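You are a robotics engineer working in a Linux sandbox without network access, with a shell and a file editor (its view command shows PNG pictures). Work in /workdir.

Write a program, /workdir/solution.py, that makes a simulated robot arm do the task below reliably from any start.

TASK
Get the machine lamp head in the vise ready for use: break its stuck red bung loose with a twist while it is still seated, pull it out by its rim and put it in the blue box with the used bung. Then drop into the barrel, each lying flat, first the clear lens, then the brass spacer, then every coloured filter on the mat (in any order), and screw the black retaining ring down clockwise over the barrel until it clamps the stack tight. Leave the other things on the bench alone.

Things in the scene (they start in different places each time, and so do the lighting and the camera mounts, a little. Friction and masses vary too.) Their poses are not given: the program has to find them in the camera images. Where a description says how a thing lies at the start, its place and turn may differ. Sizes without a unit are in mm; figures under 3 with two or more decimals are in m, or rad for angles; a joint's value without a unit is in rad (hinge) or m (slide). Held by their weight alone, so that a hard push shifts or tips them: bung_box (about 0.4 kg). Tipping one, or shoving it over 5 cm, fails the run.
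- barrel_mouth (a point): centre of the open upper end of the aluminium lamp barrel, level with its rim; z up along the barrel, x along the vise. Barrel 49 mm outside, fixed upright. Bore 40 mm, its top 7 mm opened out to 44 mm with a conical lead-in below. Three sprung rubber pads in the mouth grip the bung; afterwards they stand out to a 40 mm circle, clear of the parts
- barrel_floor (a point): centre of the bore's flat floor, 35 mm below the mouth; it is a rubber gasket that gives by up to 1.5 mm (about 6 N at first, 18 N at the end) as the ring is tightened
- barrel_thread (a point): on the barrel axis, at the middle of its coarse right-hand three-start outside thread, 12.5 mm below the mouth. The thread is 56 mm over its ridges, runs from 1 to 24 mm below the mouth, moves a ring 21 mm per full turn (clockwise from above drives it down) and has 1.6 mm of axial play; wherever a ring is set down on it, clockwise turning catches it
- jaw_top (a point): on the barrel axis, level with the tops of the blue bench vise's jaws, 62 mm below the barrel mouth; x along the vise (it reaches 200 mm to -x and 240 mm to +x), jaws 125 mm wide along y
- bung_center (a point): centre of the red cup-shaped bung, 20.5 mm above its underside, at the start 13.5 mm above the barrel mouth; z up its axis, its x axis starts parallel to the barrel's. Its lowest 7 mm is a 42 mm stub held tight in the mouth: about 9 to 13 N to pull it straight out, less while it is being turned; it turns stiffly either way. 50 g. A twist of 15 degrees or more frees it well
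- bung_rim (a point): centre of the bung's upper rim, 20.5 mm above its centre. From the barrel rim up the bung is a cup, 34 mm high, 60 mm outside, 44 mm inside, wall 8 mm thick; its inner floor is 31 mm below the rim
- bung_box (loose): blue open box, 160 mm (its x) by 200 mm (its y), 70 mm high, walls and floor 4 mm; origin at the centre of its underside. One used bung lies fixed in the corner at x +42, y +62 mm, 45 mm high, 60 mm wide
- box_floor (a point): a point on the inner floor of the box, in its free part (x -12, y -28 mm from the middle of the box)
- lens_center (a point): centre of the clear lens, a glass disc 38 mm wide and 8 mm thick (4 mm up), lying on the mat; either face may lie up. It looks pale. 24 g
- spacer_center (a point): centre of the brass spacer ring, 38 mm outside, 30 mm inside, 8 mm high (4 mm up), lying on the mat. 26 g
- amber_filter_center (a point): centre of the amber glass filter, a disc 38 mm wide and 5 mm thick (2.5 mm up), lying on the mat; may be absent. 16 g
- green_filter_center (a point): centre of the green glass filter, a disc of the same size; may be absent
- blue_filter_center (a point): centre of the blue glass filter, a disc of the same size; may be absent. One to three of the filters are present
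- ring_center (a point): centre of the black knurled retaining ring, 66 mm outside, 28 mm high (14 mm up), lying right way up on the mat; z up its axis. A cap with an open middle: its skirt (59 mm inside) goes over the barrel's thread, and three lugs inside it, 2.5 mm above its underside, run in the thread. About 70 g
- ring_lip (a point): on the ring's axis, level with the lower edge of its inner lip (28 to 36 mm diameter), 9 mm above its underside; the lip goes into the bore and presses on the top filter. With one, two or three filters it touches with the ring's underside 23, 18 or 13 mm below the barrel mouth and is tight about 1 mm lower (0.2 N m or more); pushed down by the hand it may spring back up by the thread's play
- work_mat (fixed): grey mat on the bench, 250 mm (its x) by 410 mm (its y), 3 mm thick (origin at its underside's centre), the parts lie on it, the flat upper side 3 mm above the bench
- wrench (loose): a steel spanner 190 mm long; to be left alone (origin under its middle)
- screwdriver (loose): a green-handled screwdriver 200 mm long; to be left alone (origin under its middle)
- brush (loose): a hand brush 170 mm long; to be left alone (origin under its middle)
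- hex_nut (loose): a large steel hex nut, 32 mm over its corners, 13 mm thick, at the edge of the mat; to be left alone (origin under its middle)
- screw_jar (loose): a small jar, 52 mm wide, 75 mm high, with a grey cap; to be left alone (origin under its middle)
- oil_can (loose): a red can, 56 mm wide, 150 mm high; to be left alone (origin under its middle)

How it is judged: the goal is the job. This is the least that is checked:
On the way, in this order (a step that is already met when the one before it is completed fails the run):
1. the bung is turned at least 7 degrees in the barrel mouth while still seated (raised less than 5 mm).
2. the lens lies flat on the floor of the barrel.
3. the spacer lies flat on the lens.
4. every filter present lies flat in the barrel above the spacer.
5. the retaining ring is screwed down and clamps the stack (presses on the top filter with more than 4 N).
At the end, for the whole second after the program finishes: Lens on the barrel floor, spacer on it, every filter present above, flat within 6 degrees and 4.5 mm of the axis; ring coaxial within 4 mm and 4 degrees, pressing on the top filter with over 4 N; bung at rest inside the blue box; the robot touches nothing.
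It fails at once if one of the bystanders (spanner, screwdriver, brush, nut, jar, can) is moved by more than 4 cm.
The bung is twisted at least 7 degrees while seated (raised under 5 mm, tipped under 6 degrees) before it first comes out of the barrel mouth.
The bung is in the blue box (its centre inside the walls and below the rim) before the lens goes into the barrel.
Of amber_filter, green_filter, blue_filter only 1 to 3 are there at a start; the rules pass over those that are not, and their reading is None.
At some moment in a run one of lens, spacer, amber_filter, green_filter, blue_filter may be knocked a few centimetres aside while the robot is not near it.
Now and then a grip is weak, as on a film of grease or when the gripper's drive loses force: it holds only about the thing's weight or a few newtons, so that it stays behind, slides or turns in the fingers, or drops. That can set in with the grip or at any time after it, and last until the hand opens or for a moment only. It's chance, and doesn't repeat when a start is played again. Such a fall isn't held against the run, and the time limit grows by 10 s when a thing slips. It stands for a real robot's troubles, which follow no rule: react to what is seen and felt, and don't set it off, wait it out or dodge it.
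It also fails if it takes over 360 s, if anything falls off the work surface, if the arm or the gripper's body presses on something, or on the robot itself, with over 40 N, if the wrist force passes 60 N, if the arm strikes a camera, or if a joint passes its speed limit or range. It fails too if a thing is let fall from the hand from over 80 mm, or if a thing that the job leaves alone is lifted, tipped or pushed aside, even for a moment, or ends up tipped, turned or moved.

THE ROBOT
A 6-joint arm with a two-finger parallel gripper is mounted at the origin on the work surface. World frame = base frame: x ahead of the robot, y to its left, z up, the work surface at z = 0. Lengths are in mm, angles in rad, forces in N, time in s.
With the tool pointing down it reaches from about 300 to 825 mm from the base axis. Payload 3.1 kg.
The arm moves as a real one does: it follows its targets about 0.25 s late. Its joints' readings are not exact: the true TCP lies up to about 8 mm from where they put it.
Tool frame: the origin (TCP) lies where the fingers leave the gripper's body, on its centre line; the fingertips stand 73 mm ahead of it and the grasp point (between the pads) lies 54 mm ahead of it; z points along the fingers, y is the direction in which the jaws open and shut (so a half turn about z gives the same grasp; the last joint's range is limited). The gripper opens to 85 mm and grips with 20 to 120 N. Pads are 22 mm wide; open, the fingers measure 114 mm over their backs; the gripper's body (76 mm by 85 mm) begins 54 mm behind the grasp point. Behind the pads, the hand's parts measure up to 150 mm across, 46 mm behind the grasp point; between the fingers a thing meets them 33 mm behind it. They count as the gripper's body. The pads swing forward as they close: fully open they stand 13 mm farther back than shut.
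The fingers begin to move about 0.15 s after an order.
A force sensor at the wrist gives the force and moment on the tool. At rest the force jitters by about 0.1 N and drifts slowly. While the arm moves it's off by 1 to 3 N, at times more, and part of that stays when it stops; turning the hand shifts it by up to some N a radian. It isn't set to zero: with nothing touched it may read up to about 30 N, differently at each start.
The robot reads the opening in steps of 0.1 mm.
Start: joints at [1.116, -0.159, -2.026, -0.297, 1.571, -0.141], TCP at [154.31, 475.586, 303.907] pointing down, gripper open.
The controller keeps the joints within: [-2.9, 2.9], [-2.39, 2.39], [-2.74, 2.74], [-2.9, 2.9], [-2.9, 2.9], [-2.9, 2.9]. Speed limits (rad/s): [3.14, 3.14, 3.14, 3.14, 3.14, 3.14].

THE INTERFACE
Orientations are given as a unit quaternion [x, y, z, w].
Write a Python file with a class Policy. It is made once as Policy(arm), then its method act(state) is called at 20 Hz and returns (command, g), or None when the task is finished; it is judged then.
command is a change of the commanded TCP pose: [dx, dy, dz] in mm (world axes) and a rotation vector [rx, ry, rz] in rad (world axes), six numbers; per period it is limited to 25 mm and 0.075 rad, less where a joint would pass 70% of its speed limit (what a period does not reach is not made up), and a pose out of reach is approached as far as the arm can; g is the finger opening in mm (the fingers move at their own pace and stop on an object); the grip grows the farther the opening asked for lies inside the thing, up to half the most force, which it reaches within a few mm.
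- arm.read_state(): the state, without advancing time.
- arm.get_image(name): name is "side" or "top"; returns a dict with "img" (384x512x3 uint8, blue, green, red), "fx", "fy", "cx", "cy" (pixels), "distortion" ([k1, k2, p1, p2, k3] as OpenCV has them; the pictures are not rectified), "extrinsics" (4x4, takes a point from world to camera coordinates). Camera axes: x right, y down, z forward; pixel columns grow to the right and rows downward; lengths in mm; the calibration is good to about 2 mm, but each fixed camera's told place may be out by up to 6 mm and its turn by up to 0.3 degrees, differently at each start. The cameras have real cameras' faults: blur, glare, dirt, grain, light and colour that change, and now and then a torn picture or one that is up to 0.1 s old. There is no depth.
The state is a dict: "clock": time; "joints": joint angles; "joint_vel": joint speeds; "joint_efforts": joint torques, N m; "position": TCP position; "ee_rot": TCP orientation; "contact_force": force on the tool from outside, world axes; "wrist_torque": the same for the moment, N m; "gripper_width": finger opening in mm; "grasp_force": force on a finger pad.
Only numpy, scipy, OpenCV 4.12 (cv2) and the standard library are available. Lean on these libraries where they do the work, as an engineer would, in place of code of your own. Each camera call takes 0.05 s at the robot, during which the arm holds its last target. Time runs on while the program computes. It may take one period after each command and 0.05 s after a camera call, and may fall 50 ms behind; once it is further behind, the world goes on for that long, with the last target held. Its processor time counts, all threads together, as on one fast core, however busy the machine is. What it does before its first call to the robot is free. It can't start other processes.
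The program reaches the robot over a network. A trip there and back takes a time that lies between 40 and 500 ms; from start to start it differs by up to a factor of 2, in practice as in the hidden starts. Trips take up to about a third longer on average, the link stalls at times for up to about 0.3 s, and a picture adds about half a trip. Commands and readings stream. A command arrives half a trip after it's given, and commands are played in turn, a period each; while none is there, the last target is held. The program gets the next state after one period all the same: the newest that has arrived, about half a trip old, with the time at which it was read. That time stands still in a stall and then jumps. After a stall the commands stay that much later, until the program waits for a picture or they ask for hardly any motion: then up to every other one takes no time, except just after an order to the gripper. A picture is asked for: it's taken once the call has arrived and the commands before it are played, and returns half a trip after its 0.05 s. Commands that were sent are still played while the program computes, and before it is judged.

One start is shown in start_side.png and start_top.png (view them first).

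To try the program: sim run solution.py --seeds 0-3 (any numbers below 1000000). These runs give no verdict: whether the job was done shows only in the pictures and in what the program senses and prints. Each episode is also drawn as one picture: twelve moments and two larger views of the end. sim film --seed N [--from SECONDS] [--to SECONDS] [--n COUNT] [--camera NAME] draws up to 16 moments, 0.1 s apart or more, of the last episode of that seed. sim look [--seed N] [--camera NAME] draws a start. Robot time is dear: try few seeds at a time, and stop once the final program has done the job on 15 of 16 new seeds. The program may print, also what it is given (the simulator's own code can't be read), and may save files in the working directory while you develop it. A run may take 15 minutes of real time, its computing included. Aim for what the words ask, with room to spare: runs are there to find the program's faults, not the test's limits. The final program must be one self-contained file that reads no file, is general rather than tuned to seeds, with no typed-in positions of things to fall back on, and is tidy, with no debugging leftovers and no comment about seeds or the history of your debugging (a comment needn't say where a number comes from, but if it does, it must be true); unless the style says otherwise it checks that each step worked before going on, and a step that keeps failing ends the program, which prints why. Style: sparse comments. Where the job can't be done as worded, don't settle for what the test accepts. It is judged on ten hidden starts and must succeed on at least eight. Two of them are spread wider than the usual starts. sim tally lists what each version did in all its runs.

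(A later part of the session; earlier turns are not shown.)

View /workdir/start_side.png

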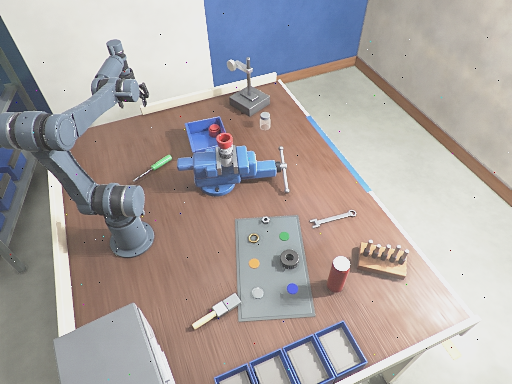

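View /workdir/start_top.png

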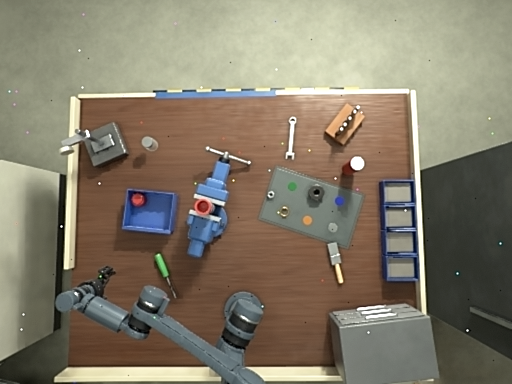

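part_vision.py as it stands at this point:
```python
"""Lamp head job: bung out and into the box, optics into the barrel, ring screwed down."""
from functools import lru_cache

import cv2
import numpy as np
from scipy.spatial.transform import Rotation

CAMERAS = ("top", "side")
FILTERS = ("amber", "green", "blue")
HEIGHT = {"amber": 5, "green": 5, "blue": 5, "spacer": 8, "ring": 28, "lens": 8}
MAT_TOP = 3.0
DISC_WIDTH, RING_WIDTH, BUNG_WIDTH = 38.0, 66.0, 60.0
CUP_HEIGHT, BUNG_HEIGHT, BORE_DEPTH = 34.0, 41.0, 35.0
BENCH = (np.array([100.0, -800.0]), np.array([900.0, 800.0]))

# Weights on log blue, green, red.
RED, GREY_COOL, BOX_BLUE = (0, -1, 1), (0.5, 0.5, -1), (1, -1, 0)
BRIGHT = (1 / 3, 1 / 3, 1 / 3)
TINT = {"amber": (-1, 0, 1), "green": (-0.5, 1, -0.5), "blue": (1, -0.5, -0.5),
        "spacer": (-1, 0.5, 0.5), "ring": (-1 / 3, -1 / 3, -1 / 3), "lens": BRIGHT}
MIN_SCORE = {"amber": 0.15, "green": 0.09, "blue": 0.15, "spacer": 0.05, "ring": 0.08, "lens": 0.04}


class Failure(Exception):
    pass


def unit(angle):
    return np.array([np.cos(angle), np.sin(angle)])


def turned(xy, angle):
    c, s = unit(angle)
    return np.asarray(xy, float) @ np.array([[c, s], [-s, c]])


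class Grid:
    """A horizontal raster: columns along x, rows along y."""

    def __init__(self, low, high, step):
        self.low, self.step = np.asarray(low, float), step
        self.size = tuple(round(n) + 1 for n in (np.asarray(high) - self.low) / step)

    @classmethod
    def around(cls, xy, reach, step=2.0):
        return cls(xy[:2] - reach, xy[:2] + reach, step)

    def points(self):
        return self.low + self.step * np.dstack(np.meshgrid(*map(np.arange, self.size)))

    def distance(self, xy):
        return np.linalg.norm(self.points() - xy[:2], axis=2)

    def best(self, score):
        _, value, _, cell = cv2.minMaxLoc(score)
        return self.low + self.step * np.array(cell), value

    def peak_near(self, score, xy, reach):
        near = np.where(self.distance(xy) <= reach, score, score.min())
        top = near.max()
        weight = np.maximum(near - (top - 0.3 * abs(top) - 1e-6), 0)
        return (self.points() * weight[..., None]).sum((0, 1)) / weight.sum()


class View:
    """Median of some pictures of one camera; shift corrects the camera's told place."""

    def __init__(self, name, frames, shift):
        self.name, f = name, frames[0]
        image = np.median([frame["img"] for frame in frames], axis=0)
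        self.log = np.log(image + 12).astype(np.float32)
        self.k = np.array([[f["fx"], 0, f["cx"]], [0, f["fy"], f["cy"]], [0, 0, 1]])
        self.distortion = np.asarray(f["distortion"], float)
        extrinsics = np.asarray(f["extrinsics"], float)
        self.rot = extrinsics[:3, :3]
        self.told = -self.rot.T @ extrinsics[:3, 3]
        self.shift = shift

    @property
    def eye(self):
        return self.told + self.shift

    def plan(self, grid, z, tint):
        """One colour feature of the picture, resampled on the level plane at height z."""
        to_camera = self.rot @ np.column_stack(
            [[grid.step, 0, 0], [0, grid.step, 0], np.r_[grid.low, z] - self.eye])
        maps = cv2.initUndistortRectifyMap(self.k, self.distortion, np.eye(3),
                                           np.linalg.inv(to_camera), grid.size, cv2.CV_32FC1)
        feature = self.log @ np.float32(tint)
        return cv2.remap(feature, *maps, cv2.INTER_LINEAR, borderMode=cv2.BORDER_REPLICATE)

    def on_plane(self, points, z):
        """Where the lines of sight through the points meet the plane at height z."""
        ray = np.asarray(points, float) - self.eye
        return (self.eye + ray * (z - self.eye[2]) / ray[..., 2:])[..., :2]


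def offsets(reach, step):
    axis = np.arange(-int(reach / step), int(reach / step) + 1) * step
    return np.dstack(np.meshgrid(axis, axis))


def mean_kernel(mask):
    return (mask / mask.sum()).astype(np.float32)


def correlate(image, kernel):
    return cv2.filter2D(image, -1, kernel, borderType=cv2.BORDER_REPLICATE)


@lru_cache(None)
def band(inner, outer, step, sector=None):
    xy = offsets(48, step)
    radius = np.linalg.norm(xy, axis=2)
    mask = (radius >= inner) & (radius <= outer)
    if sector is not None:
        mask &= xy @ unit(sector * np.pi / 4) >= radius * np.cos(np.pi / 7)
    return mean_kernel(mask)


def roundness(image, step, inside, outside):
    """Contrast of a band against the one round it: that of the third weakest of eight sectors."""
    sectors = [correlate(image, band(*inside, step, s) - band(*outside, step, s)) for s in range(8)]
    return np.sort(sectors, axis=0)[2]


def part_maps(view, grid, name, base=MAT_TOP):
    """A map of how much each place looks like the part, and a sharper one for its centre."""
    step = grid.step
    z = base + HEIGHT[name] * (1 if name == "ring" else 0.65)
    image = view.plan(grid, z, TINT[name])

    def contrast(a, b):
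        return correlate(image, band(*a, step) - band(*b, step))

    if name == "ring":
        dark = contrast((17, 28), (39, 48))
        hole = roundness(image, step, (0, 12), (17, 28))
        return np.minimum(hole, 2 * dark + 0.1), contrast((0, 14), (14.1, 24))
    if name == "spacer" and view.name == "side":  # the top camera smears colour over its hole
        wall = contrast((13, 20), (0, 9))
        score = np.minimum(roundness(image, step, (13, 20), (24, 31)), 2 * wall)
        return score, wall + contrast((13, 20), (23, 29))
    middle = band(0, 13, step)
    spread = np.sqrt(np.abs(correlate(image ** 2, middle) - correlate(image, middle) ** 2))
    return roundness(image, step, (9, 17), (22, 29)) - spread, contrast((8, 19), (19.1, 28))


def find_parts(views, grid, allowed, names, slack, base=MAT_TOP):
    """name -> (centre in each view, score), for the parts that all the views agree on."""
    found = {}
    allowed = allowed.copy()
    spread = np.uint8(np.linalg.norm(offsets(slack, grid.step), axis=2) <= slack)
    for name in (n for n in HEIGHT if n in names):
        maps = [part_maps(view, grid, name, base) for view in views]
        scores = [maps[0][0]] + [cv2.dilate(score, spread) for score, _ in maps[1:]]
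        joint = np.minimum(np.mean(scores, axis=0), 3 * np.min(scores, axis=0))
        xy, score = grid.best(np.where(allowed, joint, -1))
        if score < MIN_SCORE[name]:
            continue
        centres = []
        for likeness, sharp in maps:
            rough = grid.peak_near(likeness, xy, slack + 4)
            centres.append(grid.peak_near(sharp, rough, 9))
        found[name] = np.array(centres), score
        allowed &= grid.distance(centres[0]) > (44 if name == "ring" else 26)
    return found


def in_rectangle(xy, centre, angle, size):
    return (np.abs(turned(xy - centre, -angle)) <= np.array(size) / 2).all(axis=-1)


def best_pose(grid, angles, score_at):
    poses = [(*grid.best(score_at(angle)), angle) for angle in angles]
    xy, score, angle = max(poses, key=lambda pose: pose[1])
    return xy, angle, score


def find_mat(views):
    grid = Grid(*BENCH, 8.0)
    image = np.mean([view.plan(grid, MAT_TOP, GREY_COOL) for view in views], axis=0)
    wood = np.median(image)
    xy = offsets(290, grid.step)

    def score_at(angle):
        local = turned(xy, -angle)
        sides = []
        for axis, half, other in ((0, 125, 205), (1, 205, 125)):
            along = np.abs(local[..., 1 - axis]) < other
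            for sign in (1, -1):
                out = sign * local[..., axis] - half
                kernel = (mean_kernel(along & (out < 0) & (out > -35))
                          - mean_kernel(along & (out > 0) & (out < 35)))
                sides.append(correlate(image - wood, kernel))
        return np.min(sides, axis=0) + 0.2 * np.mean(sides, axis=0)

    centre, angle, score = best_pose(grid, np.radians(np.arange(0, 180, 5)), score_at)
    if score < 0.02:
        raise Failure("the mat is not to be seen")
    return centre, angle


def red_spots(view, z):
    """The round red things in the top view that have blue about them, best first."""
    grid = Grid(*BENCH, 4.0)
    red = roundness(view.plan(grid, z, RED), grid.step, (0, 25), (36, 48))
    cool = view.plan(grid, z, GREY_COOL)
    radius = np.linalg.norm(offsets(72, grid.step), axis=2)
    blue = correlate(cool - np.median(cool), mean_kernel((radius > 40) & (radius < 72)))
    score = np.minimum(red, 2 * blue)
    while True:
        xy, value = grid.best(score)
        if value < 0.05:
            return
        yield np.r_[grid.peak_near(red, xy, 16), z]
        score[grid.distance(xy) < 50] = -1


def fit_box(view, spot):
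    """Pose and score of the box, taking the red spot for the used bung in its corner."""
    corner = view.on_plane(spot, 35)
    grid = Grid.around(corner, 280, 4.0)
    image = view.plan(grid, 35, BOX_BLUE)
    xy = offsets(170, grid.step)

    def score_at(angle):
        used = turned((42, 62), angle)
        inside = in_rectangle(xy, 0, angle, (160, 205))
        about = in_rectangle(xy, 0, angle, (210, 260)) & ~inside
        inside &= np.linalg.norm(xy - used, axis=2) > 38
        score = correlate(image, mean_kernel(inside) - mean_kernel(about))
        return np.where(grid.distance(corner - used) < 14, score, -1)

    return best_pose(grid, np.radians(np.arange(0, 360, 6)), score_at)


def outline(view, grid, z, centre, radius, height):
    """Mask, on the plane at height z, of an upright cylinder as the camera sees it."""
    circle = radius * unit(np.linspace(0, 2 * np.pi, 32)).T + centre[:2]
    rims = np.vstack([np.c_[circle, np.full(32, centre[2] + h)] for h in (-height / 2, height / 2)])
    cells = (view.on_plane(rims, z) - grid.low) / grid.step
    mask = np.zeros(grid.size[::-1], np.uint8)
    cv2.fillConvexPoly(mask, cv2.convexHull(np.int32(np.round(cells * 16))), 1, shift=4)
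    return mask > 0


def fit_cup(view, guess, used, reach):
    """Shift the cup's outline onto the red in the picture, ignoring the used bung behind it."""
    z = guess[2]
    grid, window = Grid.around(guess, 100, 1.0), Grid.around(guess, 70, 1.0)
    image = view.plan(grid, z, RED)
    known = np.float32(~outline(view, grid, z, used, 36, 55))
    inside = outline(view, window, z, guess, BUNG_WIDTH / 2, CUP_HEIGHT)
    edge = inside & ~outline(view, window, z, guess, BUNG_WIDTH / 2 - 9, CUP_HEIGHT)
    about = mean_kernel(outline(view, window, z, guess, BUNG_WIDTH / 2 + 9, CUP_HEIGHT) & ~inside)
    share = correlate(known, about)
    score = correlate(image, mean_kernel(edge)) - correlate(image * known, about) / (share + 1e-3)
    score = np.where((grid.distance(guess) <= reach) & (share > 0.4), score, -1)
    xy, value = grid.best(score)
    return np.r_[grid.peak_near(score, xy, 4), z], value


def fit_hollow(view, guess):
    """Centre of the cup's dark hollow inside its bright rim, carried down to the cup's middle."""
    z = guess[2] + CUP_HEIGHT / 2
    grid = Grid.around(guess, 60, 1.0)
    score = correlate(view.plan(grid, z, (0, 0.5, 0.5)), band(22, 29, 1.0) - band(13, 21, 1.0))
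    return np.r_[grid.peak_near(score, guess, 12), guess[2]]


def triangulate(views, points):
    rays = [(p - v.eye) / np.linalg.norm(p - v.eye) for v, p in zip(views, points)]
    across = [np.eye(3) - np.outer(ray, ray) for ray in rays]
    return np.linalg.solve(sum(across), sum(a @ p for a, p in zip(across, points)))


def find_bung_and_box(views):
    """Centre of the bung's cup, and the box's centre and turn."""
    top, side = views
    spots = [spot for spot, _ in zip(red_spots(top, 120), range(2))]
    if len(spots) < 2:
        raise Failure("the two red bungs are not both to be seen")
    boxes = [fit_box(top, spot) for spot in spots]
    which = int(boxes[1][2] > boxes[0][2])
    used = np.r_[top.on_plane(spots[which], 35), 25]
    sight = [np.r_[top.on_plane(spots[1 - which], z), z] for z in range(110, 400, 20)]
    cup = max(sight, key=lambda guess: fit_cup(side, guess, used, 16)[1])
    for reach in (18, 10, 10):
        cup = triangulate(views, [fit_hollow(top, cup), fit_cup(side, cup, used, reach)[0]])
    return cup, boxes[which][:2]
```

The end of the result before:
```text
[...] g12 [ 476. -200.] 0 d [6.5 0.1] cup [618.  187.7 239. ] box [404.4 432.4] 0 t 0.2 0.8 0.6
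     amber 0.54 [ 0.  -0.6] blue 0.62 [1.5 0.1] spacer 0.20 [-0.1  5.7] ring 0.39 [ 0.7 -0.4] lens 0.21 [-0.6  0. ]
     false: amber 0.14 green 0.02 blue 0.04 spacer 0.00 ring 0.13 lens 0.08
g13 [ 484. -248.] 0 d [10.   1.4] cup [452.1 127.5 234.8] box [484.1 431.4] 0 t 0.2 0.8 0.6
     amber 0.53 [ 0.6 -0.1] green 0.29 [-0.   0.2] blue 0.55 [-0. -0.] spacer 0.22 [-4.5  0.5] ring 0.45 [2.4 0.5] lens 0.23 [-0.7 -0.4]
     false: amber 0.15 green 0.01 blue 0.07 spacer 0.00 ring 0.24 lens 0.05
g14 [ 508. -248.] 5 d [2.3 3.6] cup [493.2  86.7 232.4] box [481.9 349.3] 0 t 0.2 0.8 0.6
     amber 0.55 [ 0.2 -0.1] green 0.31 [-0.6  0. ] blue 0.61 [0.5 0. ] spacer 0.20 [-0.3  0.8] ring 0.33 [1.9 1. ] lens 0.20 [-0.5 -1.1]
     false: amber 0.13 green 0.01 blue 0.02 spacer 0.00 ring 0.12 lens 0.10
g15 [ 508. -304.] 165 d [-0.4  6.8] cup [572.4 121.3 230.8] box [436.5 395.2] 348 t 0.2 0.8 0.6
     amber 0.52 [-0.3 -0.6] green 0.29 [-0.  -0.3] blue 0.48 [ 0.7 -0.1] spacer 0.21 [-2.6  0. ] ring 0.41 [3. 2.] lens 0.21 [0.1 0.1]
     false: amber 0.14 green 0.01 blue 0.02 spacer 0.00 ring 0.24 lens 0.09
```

```bash
cd /workdir; python3 - <<'E'
s=open('part_vision.py').read()
s=s.replace('HEIGHT = {"amber": 5, "green": 5, "blue": 5, "spacer": 8, "ring": 28, "lens": 8}','HEIGHT = {"spacer": 8, "amber": 5, "green": 5, "blue": 5, "ring": 28, "lens": 8}')
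s=s.replace('"amber": 0.15,','"amber": 0.12,')
s=s.replace('''    if name == "ring":
        dark = contrast((17, 28), (39, 48))
        hole = roundness(image, step, (0, 12), (17, 28))
''','''    def spread(radii):
        kernel = band(*radii, step)
        return np.sqrt(np.abs(correlate(image ** 2, kernel) - correlate(image, kernel) ** 2))

    if name == "ring":
        dark = contrast((17, 28), (39, 48))
        hole = roundness(image, step, (0, 12), (17, 28)) - spread((18, 28))
''')
s=s.replace('''    middle = band(0, 13, step)
    spread = np.sqrt(np.abs(correlate(image ** 2, middle) - correlate(image, middle) ** 2))
    return roundness(image, step, (9, 17), (22, 29)) - spread, contrast((8, 19), (19.1, 28))
''','''    score = roundness(image, step, (9, 17), (22, 29)) - spread((0, 13))
    return score, contrast((8, 19), (19.1, 28))
''')
s+='''

def clutter(views, grid, z, mat):
    """Where, at height z, both cameras see something that is neither mat, wood nor shadow."""
    on_mat = in_rectangle(grid.points(), *mat, MAT_SIZE)
    seen = []
    for view in views:
        image = np.dstack([view.plan(grid, z, tint) for tint in (BRIGHT, RED, BOX_BLUE)])
        odd = np.ones(on_mat.shape, bool)
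        for area in (on_mat, ~on_mat):
            if area.mean() > 0.1:
                change = image - np.median(image[area], axis=0)
                odd &= (change[..., 0] > 0.13) | (np.abs(change[..., 1:]).max(axis=2) > 0.12)
        seen.append(odd)
    return cv2.morphologyEx(np.uint8(np.all(seen, axis=0)), cv2.MORPH_OPEN, np.ones((2, 2))) > 0
'''
s=s.replace("MAT_TOP = 3.0","MAT_TOP, MAT_SIZE = 3.0, np.array([250.0, 410.0])")
open('part_vision.py','w').write(s)
E
python3 tv.py | grep -v ^g | cut -c1-170
cat > part_motion.py <<'E'


PERIOD = 0.05
START = np.array([154.31, 475.586, 303.907])
WRIST_RANGE = 2.75
LEAD = 21 / (2 * np.pi)


def finger_length(opening):
    """TCP to fingertips: the pads swing on links and draw back as they open."""
    return 18.6 + 0.956 * np.sqrt(57.15 ** 2 - (opening / 2 - 5.2) ** 2)


def wrist_middle(xy):
    """The yaw at which the last joint is in the middle of its range."""
    return np.arctan2(xy[1], xy[0]) - np.arcsin(70 / np.hypot(xy[0], xy[1]))


class Hand:
    """Motions of the down-pointing hand, as generators of one command a period."""

    def __init__(self, state):
        self.state = state
        self.target = START.copy()
        self.yaw = self.measured_yaw
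        self.opening = 85.0

    @property
    def position(self):
        return np.array(self.state["position"], float)

    @property
    def measured_yaw(self):
        x_axis = Rotation.from_quat(self.state["ee_rot"]).apply([1, 0, 0])
        nominal = self.state["joints"][0] - self.state["joints"][5]
        return nominal + (np.arctan2(x_axis[1], x_axis[0]) - nominal + np.pi) % (2 * np.pi) - np.pi

    @property
    def width(self):
        return self.state["gripper_width"]

    @property
    def load(self):
        return np.r_[self.state["contact_force"], self.state["wrist_torque"]]

    @property
    def jaw(self):
        return unit(self.yaw - np.pi / 2)

    def holds(self, width):
        return abs(self.width - width) < 2.0

    def step(self, target=None, yaw=None):
        target = self.target if target is None else np.array(target, float)
        yaw = self.yaw if yaw is None else yaw
        command = np.r_[target - self.target, 0, 0, yaw - self.yaw]
        self.target, self.yaw = target, yaw
        return command

    def wait(self, seconds):
        """Hold still, and return the mean load meanwhile."""
        loads, until = [], self.state["clock"] + seconds
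        while self.state["clock"] < until:
            yield self.step()
            loads.append(self.load)
        return np.mean(loads, axis=0)

    def move(self, xy=None, z=None, yaw=None, speed=380.0):
        start, start_yaw = self.target, self.yaw
        way = np.r_[start[:2] if xy is None else xy[:2], start[2] if z is None else z] - start
        turn = 0.0 if yaw is None else yaw - start_yaw
        length = np.linalg.norm(way)
        seconds = max(1.5 * length / speed, np.sqrt(6 * length / 900), 1.5 * abs(turn) / 1.4)
        count = int(seconds / PERIOD) + 1
        for i in range(1, count + 1):
            share = (i / count) ** 2 * (3 - 2 * i / count)
            yield self.step(start + share * way, start_yaw + share * turn)

    def settle(self, tolerance=0.5, patience=2.5):
        """Wait until the arm has caught up with its target."""
        until, calm = self.state["clock"] + patience, 0
        while calm < 3 and self.state["clock"] < until:
            yield self.step()
            near = np.linalg.norm(self.position - self.target) < tolerance
            calm = calm + 1 if near and abs(self.measured_yaw - self.yaw) < 0.02 else 0
        miss = np.linalg.norm(self.position - self.target)
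        if miss > tolerance + 4:
            raise Failure(f"the arm stays {miss:.0f} mm short of its target")

    def fingers(self, opening):
        """Open or close, until the fingers are there or have stopped on something."""
        self.opening = opening
        start, widths = self.state["clock"], []
        while abs(self.width - opening) > 0.4 and self.state["clock"] < start + 2.0:
            yield self.step()
            widths.append(self.width)
            if len(widths) > 4 and np.ptp(widths[-4:]) < 0.15 and self.state["grasp_force"] > 5:
                if self.width > opening:
                    break

    def touch(self, lowest, lead=2.2):
        """Creep down, never more than lead ahead of the arm, which bounds the force.

        Returns the TCP height at contact, or None on getting to lowest without any.
        """
        yield from self.settle(0.8)
        rest = yield from self.wait(0.15)
        until = self.state["clock"] + 4 + (self.target[2] - lowest) / 2
        while self.position[2] > lowest + 0.4 and self.state["clock"] < until:
            z = max(self.target[2] - 0.15 * lead, self.position[2] - lead, lowest)
            yield self.step(np.r_[self.target[:2], min(z, self.target[2])])
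            if self.load[2] - rest[2] > 3:
                height = self.position[2]
                yield self.step(np.r_[self.target[:2], height + 1])
                return height
        return None

    def feel(self, width):
        """Close slowly round a fixed round thing; return its offset along the jaws."""
        yield from self.settle()
        rest = yield from self.wait(0.15)
        start = self.opening
        while self.width > width + 0.3:
            self.opening = min(self.opening, max(self.opening - 0.45, self.width - 3))
            yield self.step()
            push = (self.load - rest)[:2] @ self.jaw
            if abs(push) > 2.5 or self.state["grasp_force"] > 5:
                break
        else:
            push = 0.0
        offset = np.sign(push) * (self.width - width) / 2
        self.opening = min(start, self.width + 3)
        return offset
E
cat > exp2.py <<'E'


import pickle
class Policy:
    def __init__(s, arm):
        s.arm=arm; s.hand=None; s.gen=s.run(); s.log=[]; s.tag=''; s.ims=[]
    def act(s, st):
        if s.hand is None: s.hand=Hand(st)
        s.hand.state=st
        try: c=next(s.gen)
        except (StopIteration,Failure) as e:
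            print(e); pickle.dump((s.log,s.ims),open('data/e2.pkl','wb')); return None
        s.log.append(dict(st,cp=s.hand.target.copy(),cy=s.hand.yaw,g=s.hand.opening,tag=s.tag))
        return c,s.hand.opening
    def look(s,cams=CAMERAS,n=3):
        return [View(c,[s.arm.get_image(c) for _ in range(n)],s.sh[c]) for c in cams]
    def run(s):
        np.set_printoptions(precision=2,suppress=True,linewidth=200)
        h=s.hand; s.sh=sh={c:np.zeros(3) for c in CAMERAS}
        V=s.look(); mc,ma=find_mat(V)
        g=Grid.around(mc,250);al=in_rectangle(g.points(),mc,ma,(215,375))
        P=find_parts(V,g,al,HEIGHT,26)
        m=np.median([c[0]-c[1] for n,(c,_) in P.items() if n in FILTERS+('lens',)],0)
        sh['top'][:2]-=m/2;sh['side'][:2]+=m/2
        P=find_parts(V,g,al,HEIGHT,6)
        xy=P['lens'][0].mean(0); y=wrist_middle(xy)
        s.tag='go'
        yield from h.move(z=400); yield from h.move(xy,yaw=y); yield from h.move(z=23+finger_length(85))
        s.tag='touch'; z=yield from h.touch(finger_length(85)-10)
        lvl=z-finger_length(85); print('level',lvl)
        s.tag='rise'; yield from h.move(z=lvl+finger_length(38)+1); yield from h.settle()
        s.tag='pinch'; yield from h.fingers(35); print(h.width,h.state['grasp_force'])
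        s.tag='open'; yield from h.fingers(75)
        s.tag='rot'; yield from h.move(yaw=y+np.pi/2); yield from h.settle()
        s.tag='pinch'; yield from h.fingers(33); print(h.width,h.state['grasp_force'])
        s.tag='open'; yield from h.fingers(50)
        s.tag='up'; yield from h.move(z=190); yield from h.settle(5)
        W=s.look(); g=Grid.around(xy,80)
        for w in W:
            Q=find_parts([w],g,g.distance(xy)<30,['lens'],6); print(w.name,Q, xy)
        d=xy-Q['lens'][0][0]; print('shift',d)
        for c in CAMERAS: sh[c][:2]+=d
        cup,box=find_bung_and_box(V); print('cup',cup,'box',box)
        rim=cup[2]+17+lvl-3; y=wrist_middle(cup)
        h.opening=85
        s.tag='go';yield from h.move(z=rim+100); yield from h.move(cup,yaw=y); yield from h.move(z=rim+8+finger_length(85))
        s.tag='down'; z=yield from h.touch(rim-18+finger_length(60),3); print('hit',z)
        for k,yy in enumerate((y,y+np.pi/2,y)):
            s.tag='rot';yield from h.move(yaw=yy)
            s.tag='feel'; o=yield from h.feel(60); print('feel',o,h.position)
            s.tag='shift'; yield from h.move(h.target[:2]+o*h.jaw); yield from h.settle(.3)
            rest=yield from h.wait(.2)
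            s.tag='grip'; yield from h.fingers(55); f=(yield from h.wait(.5))-rest
            print('grip',h.width,h.state['grasp_force'],f,'along',f[:2]@h.jaw,h.position,h.position-h.target)
            if k<2: s.tag='open'; yield from h.fingers(80 if k==0 else 70)
        c=h.target.copy()
        s.tag='twist'; yield from h.move(yaw=h.yaw+.5); yield from h.settle()
        s.tag='pull'; yield from h.move(z=c[2]+14,speed=12);yield from h.move(z=c[2]+55)
        p=box[0]+turned((-15,-12),box[1])
        s.tag='box'; yield from h.move(p,yaw=box[1]); yield from h.move(z=finger_length(60)+23+25); yield from h.settle(2)
        s.ims.append(s.look(n=1))
        yield from h.fingers(70); yield from h.move(z=c[2]+30); h.opening=40; yield from h.move(c,yaw=y)
        yield from h.move(z=rim-34+10+finger_length(40))
        s.tag='rim'; z=yield from h.touch(rim-34-12+finger_length(40)); mouth=z-finger_length(40); print('mouth',mouth,'vision',rim-34)
        yield from h.move(z=z+3); yield from h.fingers(70); yield from h.move(z=mouth-20+finger_length(56))
        for k,yy in enumerate((y,y+np.pi/2)):
            s.tag='rot';yield from h.move(yaw=yy)
            s.tag='feel'; o=yield from h.feel(56); print('feel',o,h.position)
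            s.tag='shift'; yield from h.move(h.target[:2]+o*h.jaw); yield from h.settle(.3)
            rest=yield from h.wait(.2)
            s.tag='grip'; yield from h.fingers(52); f=(yield from h.wait(.5))-rest
            print('grip',h.width,h.state['grasp_force'],f,'along',f[:2]@h.jaw,h.position,h.position-h.target)
            s.tag='open'; yield from h.fingers(70)
        yield from h.move(z=mouth+80); yield from h.settle(); yield from h.fingers(0)
        s.tag='bore'; z=yield from h.touch(mouth+73-40); print('floor',z and z-73-mouth, h.load)
        yield from h.move(z=mouth+100); yield from h.settle()
        s.ims=[[np.exp(v.log)-12 for v in i] for i in s.ims]
E
cat part_vision.py part_motion.py exp2.py > e2.py; sim run e2.py --seeds 1
```

```text
     spacer 0.18 [-2.6 -0.8] blue 0.61 [-0.2 -0.1] ring 0.31 [1.7 2.4] lens 0.16 [0.2 0.2]
     false: spacer 0.00 amber 0.12 green 0.01 blue 0.03 ring 0.02 lens 0.03
     spacer 0.18 [ 0.3 -0. ] green 0.30 [-0.6  0.5] ring 0.36 [-0.1  1.7] lens 0.20 [ 0.2 -0.7]
     false: spacer 0.00 amber 0.13 green 0.01 blue 0.02 ring -0.02 lens 0.09
     spacer 0.21 [-6.2 -1. ] amber 0.54 [0.2 0.4] green 0.33 [-0.7  0.1] blue 0.67 [ 0.2 -0.1] ring 0.56 [1.5 1.5] lens 0.25 [-0.2 -0.9]
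     false: spacer 0.00 amber 0.11 green 0.01 blue 0.02 ring 0.06 lens 0.11
     spacer 0.20 [-3.7 -0.7] amber 0.52 [0.1 0.6] ring 0.35 [0.2 1.9] lens 0.22 [-0.  -0.5]
     false: spacer 0.02 amber 0.14 green 0.01 blue 0.02 ring 0.08 lens 0.03
     spacer 0.21 [-1.6  0.1] green 0.31 [-0.1 -0.4] blue 0.64 [0.  0.7] ring 0.39 [0.6 0.5] lens 0.21 [ 0.  -2.6]
     false: spacer 0.00 amber 0.13 green 0.01 blue 0.03 ring 0.09 lens 0.05
     spacer 0.19 [-3.6 -6. ] blue 0.60 [-0.1  0.3] ring 0.43 [0.3 1. ] lens 0.20 [-0.  -0.2]
     false: spacer 0.03 amber 0.14 green 0.01 blue 0.02 ring 0.02 lens 0.07
     spacer 0.17 [0.7 0.9] amber 0.43 [ 0.8 -0.6] blue 0.56 [ 0. -0.] ring 0.31 [0.1 1.6] lens 0.17 [-0.6 -0.9]
     false: spacer 0.00 amber 0.11 green 0.01 blue 0.02 ring 0.06 lens 0.03
     spacer 0.15 [-6.4 -2.7] amber 0.50 [0.2 0. ] green 0.31 [-0.3 -0.1] blue 0.64 [0.  0.2] ring 0.39 [0.8 1.8] lens 0.20 [ 0.5 -1.9]
     false: spacer 0.00 amber 0.10 green 0.01 blue 0.04 ring 0.12 lens 0.06
     spacer 0.19 [-1.6  0.3] amber 0.53 [-0.6  0.1] blue 0.64 [-0.  -0.1] ring 0.32 [1.7 2.9] lens 0.21 [ 0.2 -0.4]
     false: spacer 0.01 amber 0.12 green 0.02 blue 0.02 ring 0.06 lens 0.06
     spacer 0.18 [-3.1  0.3] blue 0.53 [ 0.4 -0.2] ring 0.32 [1.1 0.3] lens 0.16 [-0.4 -2.1]
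     false: spacer 0.01 amber 0.11 green 0.00 blue 0.02 ring 0.09 lens 0.03
     spacer 0.18 [-5.7 -2. ] blue 0.56 [-0.5  0.4] ring 0.30 [1.3 1.7] lens 0.21 [ 0.6 -0.4]
     false: spacer 0.00 amber 0.12 green 0.01 blue 0.01 ring -0.01 lens 0.07
     spacer 0.14 [-3.9 -0.5] amber 0.29 [-0.9  1.7] ring 0.29 [2.3 0.4] lens 0.14 [ 0.8 -2. ]
     false: spacer 0.00 amber 0.11 green 0.04 blue 0.03 ring 0.01 lens 0.02
     spacer 0.20 [-0.1  5.7] amber 0.54 [ 0.  -0.6] blue 0.62 [1.5 0.1] ring 0.36 [ 0.5 -0.5] lens 0.21 [-0.6  0. ]
     false: spacer 0.00 amber 0.14 green 0.02 blue 0.04 ring -0.00 lens 0.08
     spacer 0.22 [-4.5  0.5] amber 0.53 [ 0.7 -0.1] green 0.29 [-0.   0.2] blue 0.55 [-0. -0.] ring 0.40 [2.1 0. ] lens 0.23 [-0.7 -0.4]
     false: spacer 0.00 amber 0.15 green 0.01 blue 0.07 ring -0.01 lens 0.05
     spacer 0.20 [-0.3  0.8] amber 0.55 [ 0.2 -0.1] green 0.31 [-0.6  0. ] blue 0.61 [0.5 0. ] ring 0.29 [1.4 0.4] lens 0.20 [-0.5 -1.1]
     false: spacer 0.00 amber 0.13 green 0.01 blue 0.02 ring -0.01 lens 0.10
     spacer 0.21 [-2.6  0. ] amber 0.52 [-0.3 -0.6] green 0.29 [-0.  -0.3] blue 0.48 [ 0.7 -0.1] ring 0.36 [2.4 1.6] lens 0.21 [0.1 0.1]
     false: spacer 0.00 amber 0.14 green 0.01 blue 0.02 ring 0.08 lens 0.09
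seed 1: ran (104.49 s, 2.29 s of it while the program computed)
  peaks (forces smoothed over 0.04 s; joint_speed as a share of its limit): {'wrist_N': 18.88, 'joint_speed': 0.43}
  printed:
    level 1.6803104693808066
    35.793000000000006 37.52226948738098
    34.686 59.85247313976288
    top {} [ 555.82 -315.35]
    side {'lens': (array([[ 551.97, -319.85]]), 0.2099074125289917)} [ 555.82 -315.35]
    shift [3.85 4.5 ]
    cup [651.7  203.27 235.61] box (array([511.68, 484.68]), np.float64(0.0))
    hit None
    feel -4.009500000000003 [651.52 204.17 301.46]
    grip 57.687000000000005 62.95283548068255 [-2.68 -0.24  4.68 -0.04  0.54  0.01] along -0.299043884866647 [650.94 208.27 302.25] [0.04 1.07 1.13]
    feel -2.041499999999999 [650.81 207.15 301.06]
    grip 57.687000000000005 63.29961808864027 [-0.33 -0.21  2.36  0.01  0.01 -0.04] along -0.3685920533095706 [649.14 206.48 302.22] [ 0.24 -0.32  1.11]
    feel -0.012000000000000455 [648.56 207.51 301.67]
    grip 57.81000000000001 62.79860186725273 [-4.16 -0.96  4.93 -0.14  0.76 -0.03] along 0.11917787043711134 [648.56 207.51 301.78] [-0.34  0.7   0.67]
    mouth 210.38417485818422 vision 217.29169767173556
    feel -0.1670000000000016 [648.79 207.49 259.23]
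    grip 54.120000000000005 70.38184637145605 [-8.92 -3.03  8.61  0.17  1.74 -0.01] along 1.1982733369659109 [648.59 207.75 259.36] [-0.28  0.78  0.28]
    feel 0.1670000000000016 [648.77 206.89 258.61]
    grip 54.120000000000005 72.19333657055358 [-12.04  -3.77   8.17  -0.75   2.75  -0.04] along -12.54821898151111 [648.71 207.32 259.89] [-0.32  0.31  0.81]
    floor -35.20784247792787 [-1.88 -5.13  2.06 -0.2   0.63 -0.03]
seed 1 drawn, picture: /workdir/pics/film_18_1.png
1 run
```

```bash
cd /workdir; cat > pl.py <<'E'
import pickle,numpy as np,sys
from scipy.spatial.transform import Rotation as R
np.set_printoptions(precision=2,suppress=True,linewidth=200,formatter={'float':'{:7.2f}'.format})
L=pickle.load(open(sys.argv[1],'rb'))[0]
if len(sys.argv)<3:
    t=None
    for l in L:
        if l['tag']!=t: t=l['tag'];print('%s %.1f'%(t,l['clock']),end=' | ')
else:
  a,b,k=float(sys.argv[2]),float(sys.argv[3]),int(sys.argv[4])
  for l in [l for l in L if a<=l['clock']<=b][::k]:
    print(l['tag'],'%.2f'%l['clock'],l['position'],l['position']-l['cp'],'y%.2f'%(l['joints'][0]-l['joints'][5]),'F',l['contact_force'],'T%.2f'%l['wrist_torque'][2],'g%.1f w%.1f f%.0f'%(l['g'],l['gripper_width'],l['grasp_force']))
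E
python3 pl.py data/e2.pkl
```

View /workdir/pics/film_18_1.png

```text
go 0.0 | touch 8.9 | rise 14.4 | pinch 15.5 | open 16.3 | rot 16.9 | pinch 19.1 | open 19.9 | up 20.3 | go 21.8 | down 27.4 | rot 31.2 | feel 31.3 | shift 33.8 | grip 36.1 | open 37.1 | rot 37.6 | feel 39.3 | shift 43.1 | grip 44.6 | open 45.7 | rot 46.1 | feel 47.8 | shift 51.7 | grip 54.5 | twist 55.5 | pull 58.5 | box 60.9 | rim 68.3 | rot 74.3 | feel 74.3 | shift 77.2 | grip 80.1 | open 81.0 | rot 81.5 | feel 83.2 | shift 86.0 | grip 87.8 | open 88.8 | bore 91.3 |
```

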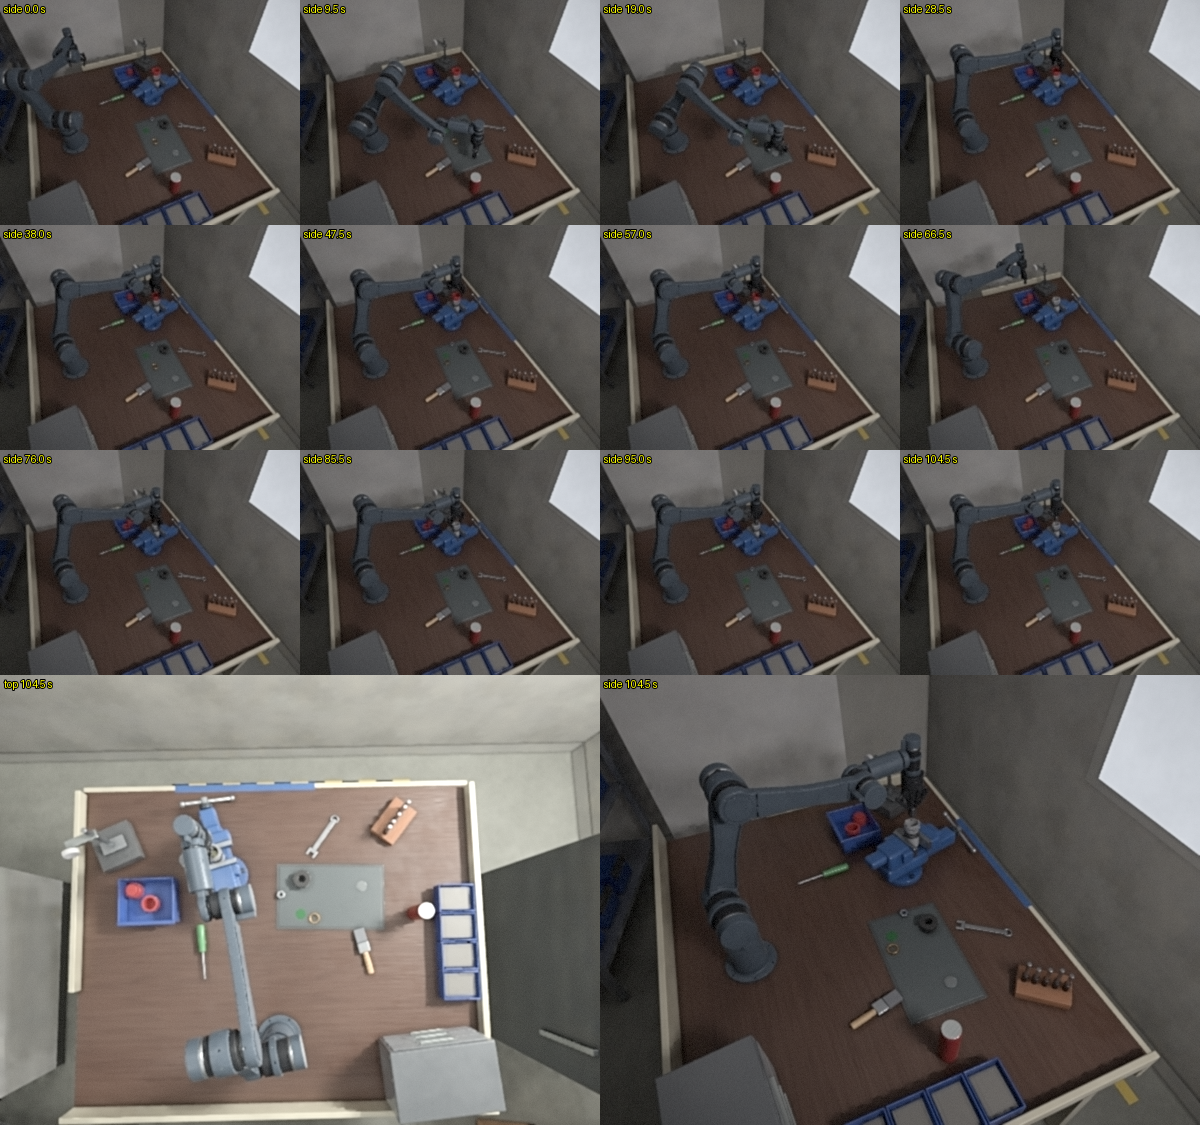

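```bash
cd /workdir; python3 pl.py data/e2.pkl 15.4 16.5 2; echo; python3 pl.py data/e2.pkl 33 34.6 2; echo;  python3 pl.py data/e2.pkl 42.2 45 3; echo; python3 pl.py data/e2.pkl 54.5 61.5 4; echo; python3 pl.py data/e2.pkl 85 88.5 3
```

```text
rise 15.43 [ 555.89 -315.27   74.04] [   0.07    0.08   -0.25] y-0.63 F [  -0.23   -4.24   -1.93] T-0.03 g85.0 w85.0 f0
pinch 15.53 [ 555.89 -315.27   74.20] [   0.07    0.08   -0.10] y-0.63 F [  -0.35   -4.00   -2.17] T-0.04 g35.0 w85.0 f0
pinch 15.63 [ 555.90 -315.25   74.26] [   0.08    0.10   -0.04] y-0.63 F [  -0.34   -4.08   -2.27] T-0.05 g35.0 w85.0 f0
pinch 15.72 [ 555.90 -315.24   74.28] [   0.08    0.11   -0.02] y-0.63 F [  -0.27   -4.11   -2.21] T-0.04 g35.0 w85.0 f0
pinch 15.82 [ 555.90 -315.27   74.32] [   0.08    0.08    0.02] y-0.63 F [  -0.34   -3.95   -2.28] T-0.05 g35.0 w77.2 f0
pinch 15.93 [ 555.90 -315.27   74.32] [   0.08    0.08    0.02] y-0.63 F [  -0.43   -3.99   -2.27] T-0.04 g35.0 w63.5 f0
pinch 16.02 [ 555.91 -315.25   74.32] [   0.09    0.11    0.02] y-0.63 F [  -0.93   -4.19   -1.75] T-0.04 g35.0 w48.6 f0
pinch 16.13 [ 556.13 -315.35   74.81] [   0.31    0.00    0.51] y-0.63 F [   0.05   -4.51   -0.83] T-0.04 g35.0 w35.8 f37
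pinch 16.23 [ 556.05 -315.29   74.69] [   0.23    0.06    0.39] y-0.63 F [  -0.69   -3.95   -0.49] T-0.04 g35.0 w35.8 f38
open 16.32 [ 556.04 -315.29   74.69] [   0.22    0.06    0.39] y-0.63 F [  -0.40   -3.88   -0.77] T-0.05 g75.0 w35.8 f38
open 16.43 [ 556.05 -315.29   74.69] [   0.23    0.06    0.39] y-0.63 F [  -0.40   -4.16   -0.92] T-0.04 g75.0 w35.8 f38

feel 33.04 [ 651.62  203.50  301.12] [  -0.07    0.23    0.01] y0.20 F [  -0.10   -4.53   -1.89] T-0.08 g71.9 w74.8 f0
feel 33.14 [ 651.62  203.49  301.12] [  -0.07    0.22    0.01] y0.20 F [  -0.20   -4.48   -1.80] T-0.07 g71.0 w73.8 f0
feel 33.23 [ 651.63  203.49  301.12] [  -0.07    0.22    0.01] y0.20 F [  -0.09   -4.48   -1.88] T-0.07 g70.1 w72.9 f0
feel 33.34 [ 651.62  203.50  301.12] [  -0.07    0.23    0.00] y0.20 F [  -0.12   -4.46   -1.69] T-0.08 g69.2 w72.1 f0
feel 33.44 [ 651.63  203.50  301.12] [  -0.07    0.23    0.01] y0.20 F [  -0.05   -4.39   -1.88] T-0.07 g68.3 w71.1 f0
feel 33.52 [ 651.63  203.50  301.12] [  -0.07    0.23    0.01] y0.20 F [  -0.19   -4.31   -1.76] T-0.08 g67.4 w70.4 f0
feel 33.63 [ 651.58  203.77  301.27] [  -0.11    0.49    0.15] y0.20 F [  -0.28   -3.57   -0.51] T-0.06 g66.5 w69.4 f1
feel 33.73 [ 651.54  204.03  301.38] [  -0.15    0.76    0.26] y0.20 F [  -0.76   -2.34   -0.12] T-0.05 g65.6 w68.5 f1
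shift 33.83 [ 651.51  204.31  301.52] [   0.21   -0.93    0.41] y0.20 F [  -0.76   -1.47    0.81] T-0.04 g71.0 w67.7 f2
shift 33.93 [ 651.52  204.62  301.70] [   0.61   -2.58    0.59] y0.20 F [  -2.28   -0.87    2.07] T-0.01 g71.0 w66.8 f2
shift 34.02 [ 651.49  204.82  301.85] [   0.59   -2.38    0.74] y0.20 F [  -2.24   -0.54    1.83] T-0.02 g71.0 w66.2 f2
shift 34.14 [ 651.96  202.89  300.67] [   1.06   -4.31   -0.45] y0.20 F [  -0.65   -4.11   -2.29] T-0.06 g71.0 w71.0 f1
shift 34.23 [ 651.95  203.21  300.87] [   1.05   -4.00   -0.25] y0.20 F [  -0.37   -4.43   -1.80] T-0.07 g71.0 w71.0 f0
shift 34.33 [ 651.62  204.21  300.96] [   0.72   -2.99   -0.15] y0.20 F [  -0.02   -4.81   -1.68] T-0.08 g71.0 w71.0 f0
shift 34.43 [ 651.31  205.20  300.66] [   0.41   -2.00   -0.45] y0.20 F [   0.09   -4.63   -2.07] T-0.07 g71.0 w71.0 f0
shift 34.54 [ 651.05  206.07  300.38] [   0.15   -1.13   -0.74] y0.20 F [   0.29   -4.36   -1.75] T-0.07 g71.0 w71.0 f0

feel 42.24 [ 650.84  207.09  300.89] [  -0.06   -0.11   -0.23] y1.77 F [   0.92   -4.08   -1.80] T-0.03 g69.0 w71.8 f0
feel 42.38 [ 650.84  207.09  300.89] [  -0.06   -0.11   -0.23] y1.77 F [   1.04   -4.04   -1.64] T-0.03 g67.6 w70.6 f0
feel 42.53 [ 650.84  207.09  300.88] [  -0.06   -0.11   -0.23] y1.77 F [   1.08   -4.05   -1.83] T-0.03 g66.4 w69.2 f0
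feel 42.67 [ 650.84  207.09  300.89] [  -0.07   -0.11   -0.23] y1.77 F [   0.86   -4.09   -1.83] T-0.01 g65.1 w68.0 f0
feel 42.82 [ 650.83  207.09  300.88] [  -0.07   -0.11   -0.23] y1.77 F [   0.98   -4.10   -1.84] T-0.02 g63.9 w66.9 f0
feel 42.98 [ 650.83  207.10  300.88] [  -0.07   -0.10   -0.24] y1.77 F [   0.98   -4.08   -1.91] T-0.03 g62.6 w65.3 f0
shift 43.13 [ 650.81  207.15  301.06] [   0.43    0.05   -0.06] y1.77 F [  -1.57   -4.61    0.11] T-0.01 g67.1 w64.1 f1
shift 43.27 [ 650.74  207.31  301.22] [   1.84    0.51    0.10] y1.77 F [  -4.18   -5.12    2.16] T0.02 g67.1 w63.1 f3
shift 43.42 [ 650.68  207.28  301.51] [   1.78    0.48    0.39] y1.77 F [  -8.90   -6.43    5.97] T0.04 g67.1 w61.7 f5
shift 43.59 [ 649.87  206.84  298.57] [   0.97    0.05   -2.54] y1.77 F [   0.94   -4.07   -1.33] T-0.03 g67.1 w67.0 f0
shift 43.73 [ 649.39  206.73  297.62] [   0.49   -0.07   -3.49] y1.77 F [   0.92   -4.11   -2.06] T-0.03 g67.1 w67.0 f0
shift 43.88 [ 649.22  206.69  299.48] [   0.32   -0.11   -1.63] y1.77 F [   1.00   -4.31   -1.60] T-0.02 g67.1 w67.0 f0
shift 44.03 [ 649.04  206.62  300.49] [   0.14   -0.17   -0.63] y1.77 F [   0.90   -4.08   -1.75] T-0.01 g67.1 w67.0 f0
shift 44.19 [ 648.98  206.59  300.91] [   0.08   -0.21   -0.21] y1.77 F [   1.00   -4.29   -1.73] T-0.02 g67.1 w67.0 f0
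shift 44.34 [ 648.96  206.60  301.05] [   0.06   -0.19   -0.07] y1.77 F [   1.15   -4.16   -1.90] T-0.04 g67.1 w67.0 f0
shift 44.48 [ 648.95  206.60  301.08] [   0.05   -0.19   -0.03] y1.77 F [   0.99   -4.24   -1.95] T-0.02 g67.1 w67.0 f0
grip 44.63 [ 648.95  206.62  301.10] [   0.05   -0.18   -0.02] y1.77 F [   1.03   -4.11   -1.98] T-0.01 g55.0 w67.0 f0
grip 44.78 [ 648.95  206.61  301.10] [   0.05   -0.18   -0.01] y1.77 F [   0.96   -4.16   -1.99] T-0.02 g55.0 w67.0 f0
grip 44.93 [ 649.22  206.57  301.42] [   0.32   -0.22    0.31] y1.77 F [   5.21   -3.53    2.14] T0.01 g55.0 w60.1 f7

grip 54.53 [ 648.53  207.47  301.23] [  -0.37    0.66    0.12] y0.20 F [   0.04   -4.53   -1.95] T-0.09 g55.0 w63.0 f0
grip 54.73 [ 648.53  207.45  301.22] [  -0.37    0.65    0.10] y0.20 F [   0.04   -4.50   -1.89] T-0.08 g55.0 w63.0 f0
grip 54.93 [ 648.55  207.51  301.78] [  -0.35    0.70    0.67] y0.20 F [  -3.99   -5.57    2.86] T-0.10 g55.0 w57.8 f63
grip 55.13 [ 648.55  207.51  301.78] [  -0.34    0.71    0.67] y0.20 F [  -4.15   -5.35    3.19] T-0.11 g55.0 w57.8 f63
grip 55.33 [ 648.56  207.50  301.78] [  -0.34    0.70    0.66] y0.20 F [  -4.00   -5.36    3.12] T-0.10 g55.0 w57.8 f63
twist 55.53 [ 648.56  207.50  301.78] [  -0.34    0.69    0.66] y0.20 F [  -4.07   -5.43    3.04] T-0.11 g55.0 w57.8 f63
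twist 55.74 [ 648.55  207.50  301.78] [  -0.34    0.70    0.66] y0.20 F [  -4.15   -5.39    3.18] T-0.11 g55.0 w57.8 f63
twist 55.93 [ 648.68  207.36  301.78] [  -0.22    0.55    0.66] y0.26 F [  -0.19   -3.75    0.65] T-0.33 g55.0 w57.8 f63
twist 56.13 [ 648.71  207.32  301.79] [  -0.19    0.51    0.67] y0.45 F [   0.65   -4.84    2.10] T-0.33 g55.0 w57.8 f63
twist 56.33 [ 648.71  207.34  301.80] [  -0.19    0.53    0.68] y0.62 F [   0.41   -4.58    1.38] T-0.31 g55.0 w57.8 f63
twist 56.53 [ 648.70  207.33  301.80] [  -0.20    0.52    0.69] y0.68 F [   0.29   -4.68    1.30] T-0.33 g55.0 w57.8 f63
twist 56.73 [ 648.72  207.34  301.80] [  -0.18    0.53    0.68] y0.69 F [   1.60   -4.16    1.31] T-0.27 g55.0 w57.8 f63
twist 56.93 [ 648.77  207.36  301.76] [  -0.13    0.56    0.65] y0.70 F [  -0.33   -4.57    3.93] T-0.32 g55.0 w57.8 f63
twist 57.14 [ 648.78  207.36  301.76] [  -0.12    0.55    0.64] y0.70 F [  -0.61   -4.57    4.10] T-0.32 g55.0 w57.8 f63
twist 57.34 [ 648.78  207.36  301.76] [  -0.12    0.55    0.64] y0.70 F [  -0.51   -4.51    4.01] T-0.31 g55.0 w57.8 f63
twist 57.52 [ 648.78  207.36  301.77] [  -0.12    0.55    0.65] y0.70 F [  -0.54   -4.47    3.97] T-0.32 g55.0 w57.8 f63
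twist 57.73 [ 648.77  207.37  301.76] [  -0.13    0.56    0.65] y0.70 F [  -0.41   -4.43    4.15] T-0.32 g55.0 w57.8 f63
twist 57.93 [ 648.78  207.36  301.76] [  -0.12    0.56    0.64] y0.70 F [  -0.48   -4.55    4.06] T-0.32 g55.0 w57.8 f63
twist 58.13 [ 648.77  207.37  301.77] [  -0.13    0.56    0.65] y0.70 F [  -0.47   -4.49    4.07] T-0.32 g55.0 w57.8 f63
twist 58.33 [ 648.78  207.36  301.76] [  -0.12    0.55    0.65] y0.70 F [  -0.48   -4.39    4.12] T-0.33 g55.0 w57.8 f63
pull 58.53 [ 648.77  207.36  301.76] [  -0.12    0.55    0.61] y0.70 F [  -0.46   -4.42    4.06] T-0.32 g55.0 w57.8 f63
pull 58.72 [ 648.78  207.36  301.76] [  -0.12    0.55   -0.09] y0.70 F [  -0.39   -4.53    4.14] T-0.31 g55.0 w57.8 f63
pull 58.94 [ 648.78  207.36  301.77] [  -0.12    0.55   -1.53] y0.70 F [  -0.38   -4.37    4.14] T-0.32 g55.0 w57.8 f63
pull 59.14 [ 648.73  207.35  301.76] [  -0.17    0.54   -3.52] y0.70 F [   2.03   -3.81    4.23] T-0.33 g55.0 w57.8 f63
pull 59.33 [ 648.59  207.32  301.77] [  -0.31    0.51   -5.76] y0.70 F [   3.50   -3.61    3.11] T-0.23 g55.0 w57.8 f63
pull 59.53 [ 648.34  207.34  301.87] [  -0.55    0.53   -7.98] y0.70 F [   4.84   -3.09   -1.38] T-0.11 g55.0 w57.7 f64
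pull 59.73 [ 648.18  207.26  302.13] [  -0.72    0.46   -9.86] y0.70 F [   4.94   -3.09   -6.58] T-0.06 g55.0 w57.7 f65
pull 59.92 [ 648.12  207.17  302.41] [  -0.78    0.37  -11.32] y0.70 F [   7.01   -3.09  -10.15] T-0.07 g55.0 w57.7 f66
pull 60.14 [ 647.98  206.97  302.82] [  -0.92    0.16  -12.02] y0.70 F [   7.70   -2.68  -14.35] T-0.06 g55.0 w57.6 f66
pull 60.33 [ 648.01  206.89  303.49] [  -0.89    0.08  -12.58] y0.70 F [   8.12   -2.45  -14.47] T-0.06 g55.0 w57.6 f67
pull 60.53 [ 648.08  206.90  304.25] [  -0.82    0.09  -28.58] y0.70 F [   6.90   -2.94  -13.46] T-0.08 g55.0 w57.6 f67
pull 60.73 [ 648.51  207.04  310.83] [  -0.39    0.23  -41.71] y0.70 F [  -0.33   -3.26   -2.28] T-0.08 g55.0 w57.6 f68
box 60.94 [ 648.98  207.12  331.14] [   2.16   -3.31  -24.97] y0.70 F [   0.62   -3.77   -2.82] T-0.06 g55.0 w57.6 f68
box 61.13 [ 649.05  207.05  348.21] [  17.00  -29.19   -7.90] y0.70 F [   0.10   -3.91   -1.73] T-0.08 g55.0 w57.6 f68
box 61.33 [ 647.24  207.71  354.10] [  40.16  -72.14   -2.02] y0.68 F [   0.91   -5.62   -2.82] T-0.07 g55.0 w57.6 f68

feel 85.05 [ 648.87  206.89  258.66] [   0.00   -0.08   -0.43] y1.77 F [   1.19   -4.11   -1.78] T-0.03 g62.2 w64.9 f0
feel 85.20 [ 648.87  206.89  258.66] [   0.00   -0.08   -0.42] y1.77 F [   1.00   -4.05   -1.87] T-0.03 g60.9 w63.6 f0
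feel 85.35 [ 648.86  206.90  258.66] [  -0.00   -0.07   -0.42] y1.77 F [   0.91   -3.85   -1.68] T-0.02 g59.5 w62.5 f0
feel 85.51 [ 648.70  206.88  258.41] [  -0.17   -0.09   -0.68] y1.77 F [   1.04   -3.97   -2.03] T-0.02 g58.2 w61.0 f0
feel 85.66 [ 648.69  206.89  258.41] [  -0.17   -0.09   -0.67] y1.77 F [   1.08   -3.94   -1.91] T-0.03 g56.8 w59.7 f0
feel 85.79 [ 648.69  206.87  258.40] [  -0.17   -0.10   -0.68] y1.77 F [   0.88   -3.90   -1.92] T-0.02 g55.7 w58.7 f0
feel 85.96 [ 648.74  206.88  258.51] [  -0.12   -0.10   -0.58] y1.77 F [   1.88   -3.60   -1.53] T-0.02 g54.3 w56.9 f1
shift 86.11 [ 648.79  206.89  258.69] [  -0.24   -0.11   -0.39] y1.77 F [  -0.14   -4.32    2.52] T-0.01 g59.3 w56.0 f14
shift 86.25 [ 648.76  206.89  258.92] [  -0.27   -0.12   -0.16] y1.77 F [  -1.64   -5.03    4.10] T0.01 g59.3 w55.2 f36
shift 86.39 [ 648.53  206.77  257.66] [  -0.50   -0.24   -1.42] y1.77 F [   0.79   -4.94   -3.75] T-0.02 g59.3 w58.9 f0
shift 86.55 [ 648.81  206.85  258.47] [  -0.22   -0.16   -0.61] y1.77 F [   1.35   -4.04   -2.24] T-0.01 g59.3 w59.3 f0
shift 86.70 [ 648.83  206.83  258.58] [  -0.20   -0.18   -0.51] y1.77 F [   1.03   -4.05   -2.28] T-0.02 g59.3 w59.3 f0
shift 86.86 [ 648.86  206.84  258.74] [  -0.17   -0.16   -0.34] y1.77 F [   0.89   -4.04   -2.10] T-0.03 g59.3 w59.3 f0
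shift 87.00 [ 648.85  206.86  258.76] [  -0.18   -0.15   -0.33] y1.77 F [   1.08   -4.57   -1.85] T-0.02 g59.3 w59.3 f0
shift 87.15 [ 648.86  206.88  258.81] [  -0.17   -0.12   -0.28] y1.77 F [   0.73   -4.57   -1.61] T-0.03 g59.3 w59.3 f0
shift 87.30 [ 648.86  206.91  258.84] [  -0.17   -0.10   -0.24] y1.77 F [   1.01   -3.97   -1.71] T-0.01 g59.3 w59.3 f0
shift 87.45 [ 648.85  206.92  258.84] [  -0.18   -0.08   -0.24] y1.77 F [   1.16   -4.12   -1.55] T-0.03 g59.3 w59.3 f0
shift 87.60 [ 649.05  206.96  259.21] [   0.02   -0.05    0.13] y1.77 F [   0.96   -3.97   -1.65] T-0.02 g59.3 w59.3 f0
shift 87.75 [ 649.05  206.94  259.19] [   0.02   -0.06    0.11] y1.77 F [   0.92   -4.16   -1.57] T-0.02 g59.3 w59.3 f0
grip 87.90 [ 649.06  206.92  259.19] [   0.03   -0.09    0.11] y1.77 F [   0.96   -4.01   -1.63] T-0.02 g52.0 w59.3 f0
grip 88.05 [ 649.07  206.90  259.18] [   0.04   -0.10    0.10] y1.77 F [   1.01   -4.12   -1.67] T-0.02 g52.0 w59.3 f0
grip 88.21 [ 648.75  207.28  259.88] [  -0.28    0.27    0.79] y1.77 F [ -15.26   -8.05    9.17] T-0.12 g52.0 w54.1 f73
grip 88.36 [ 648.69  207.37  259.89] [  -0.33    0.36    0.81] y1.77 F [ -10.80   -9.65    7.20] T-0.09 g52.0 w54.1 f72
```

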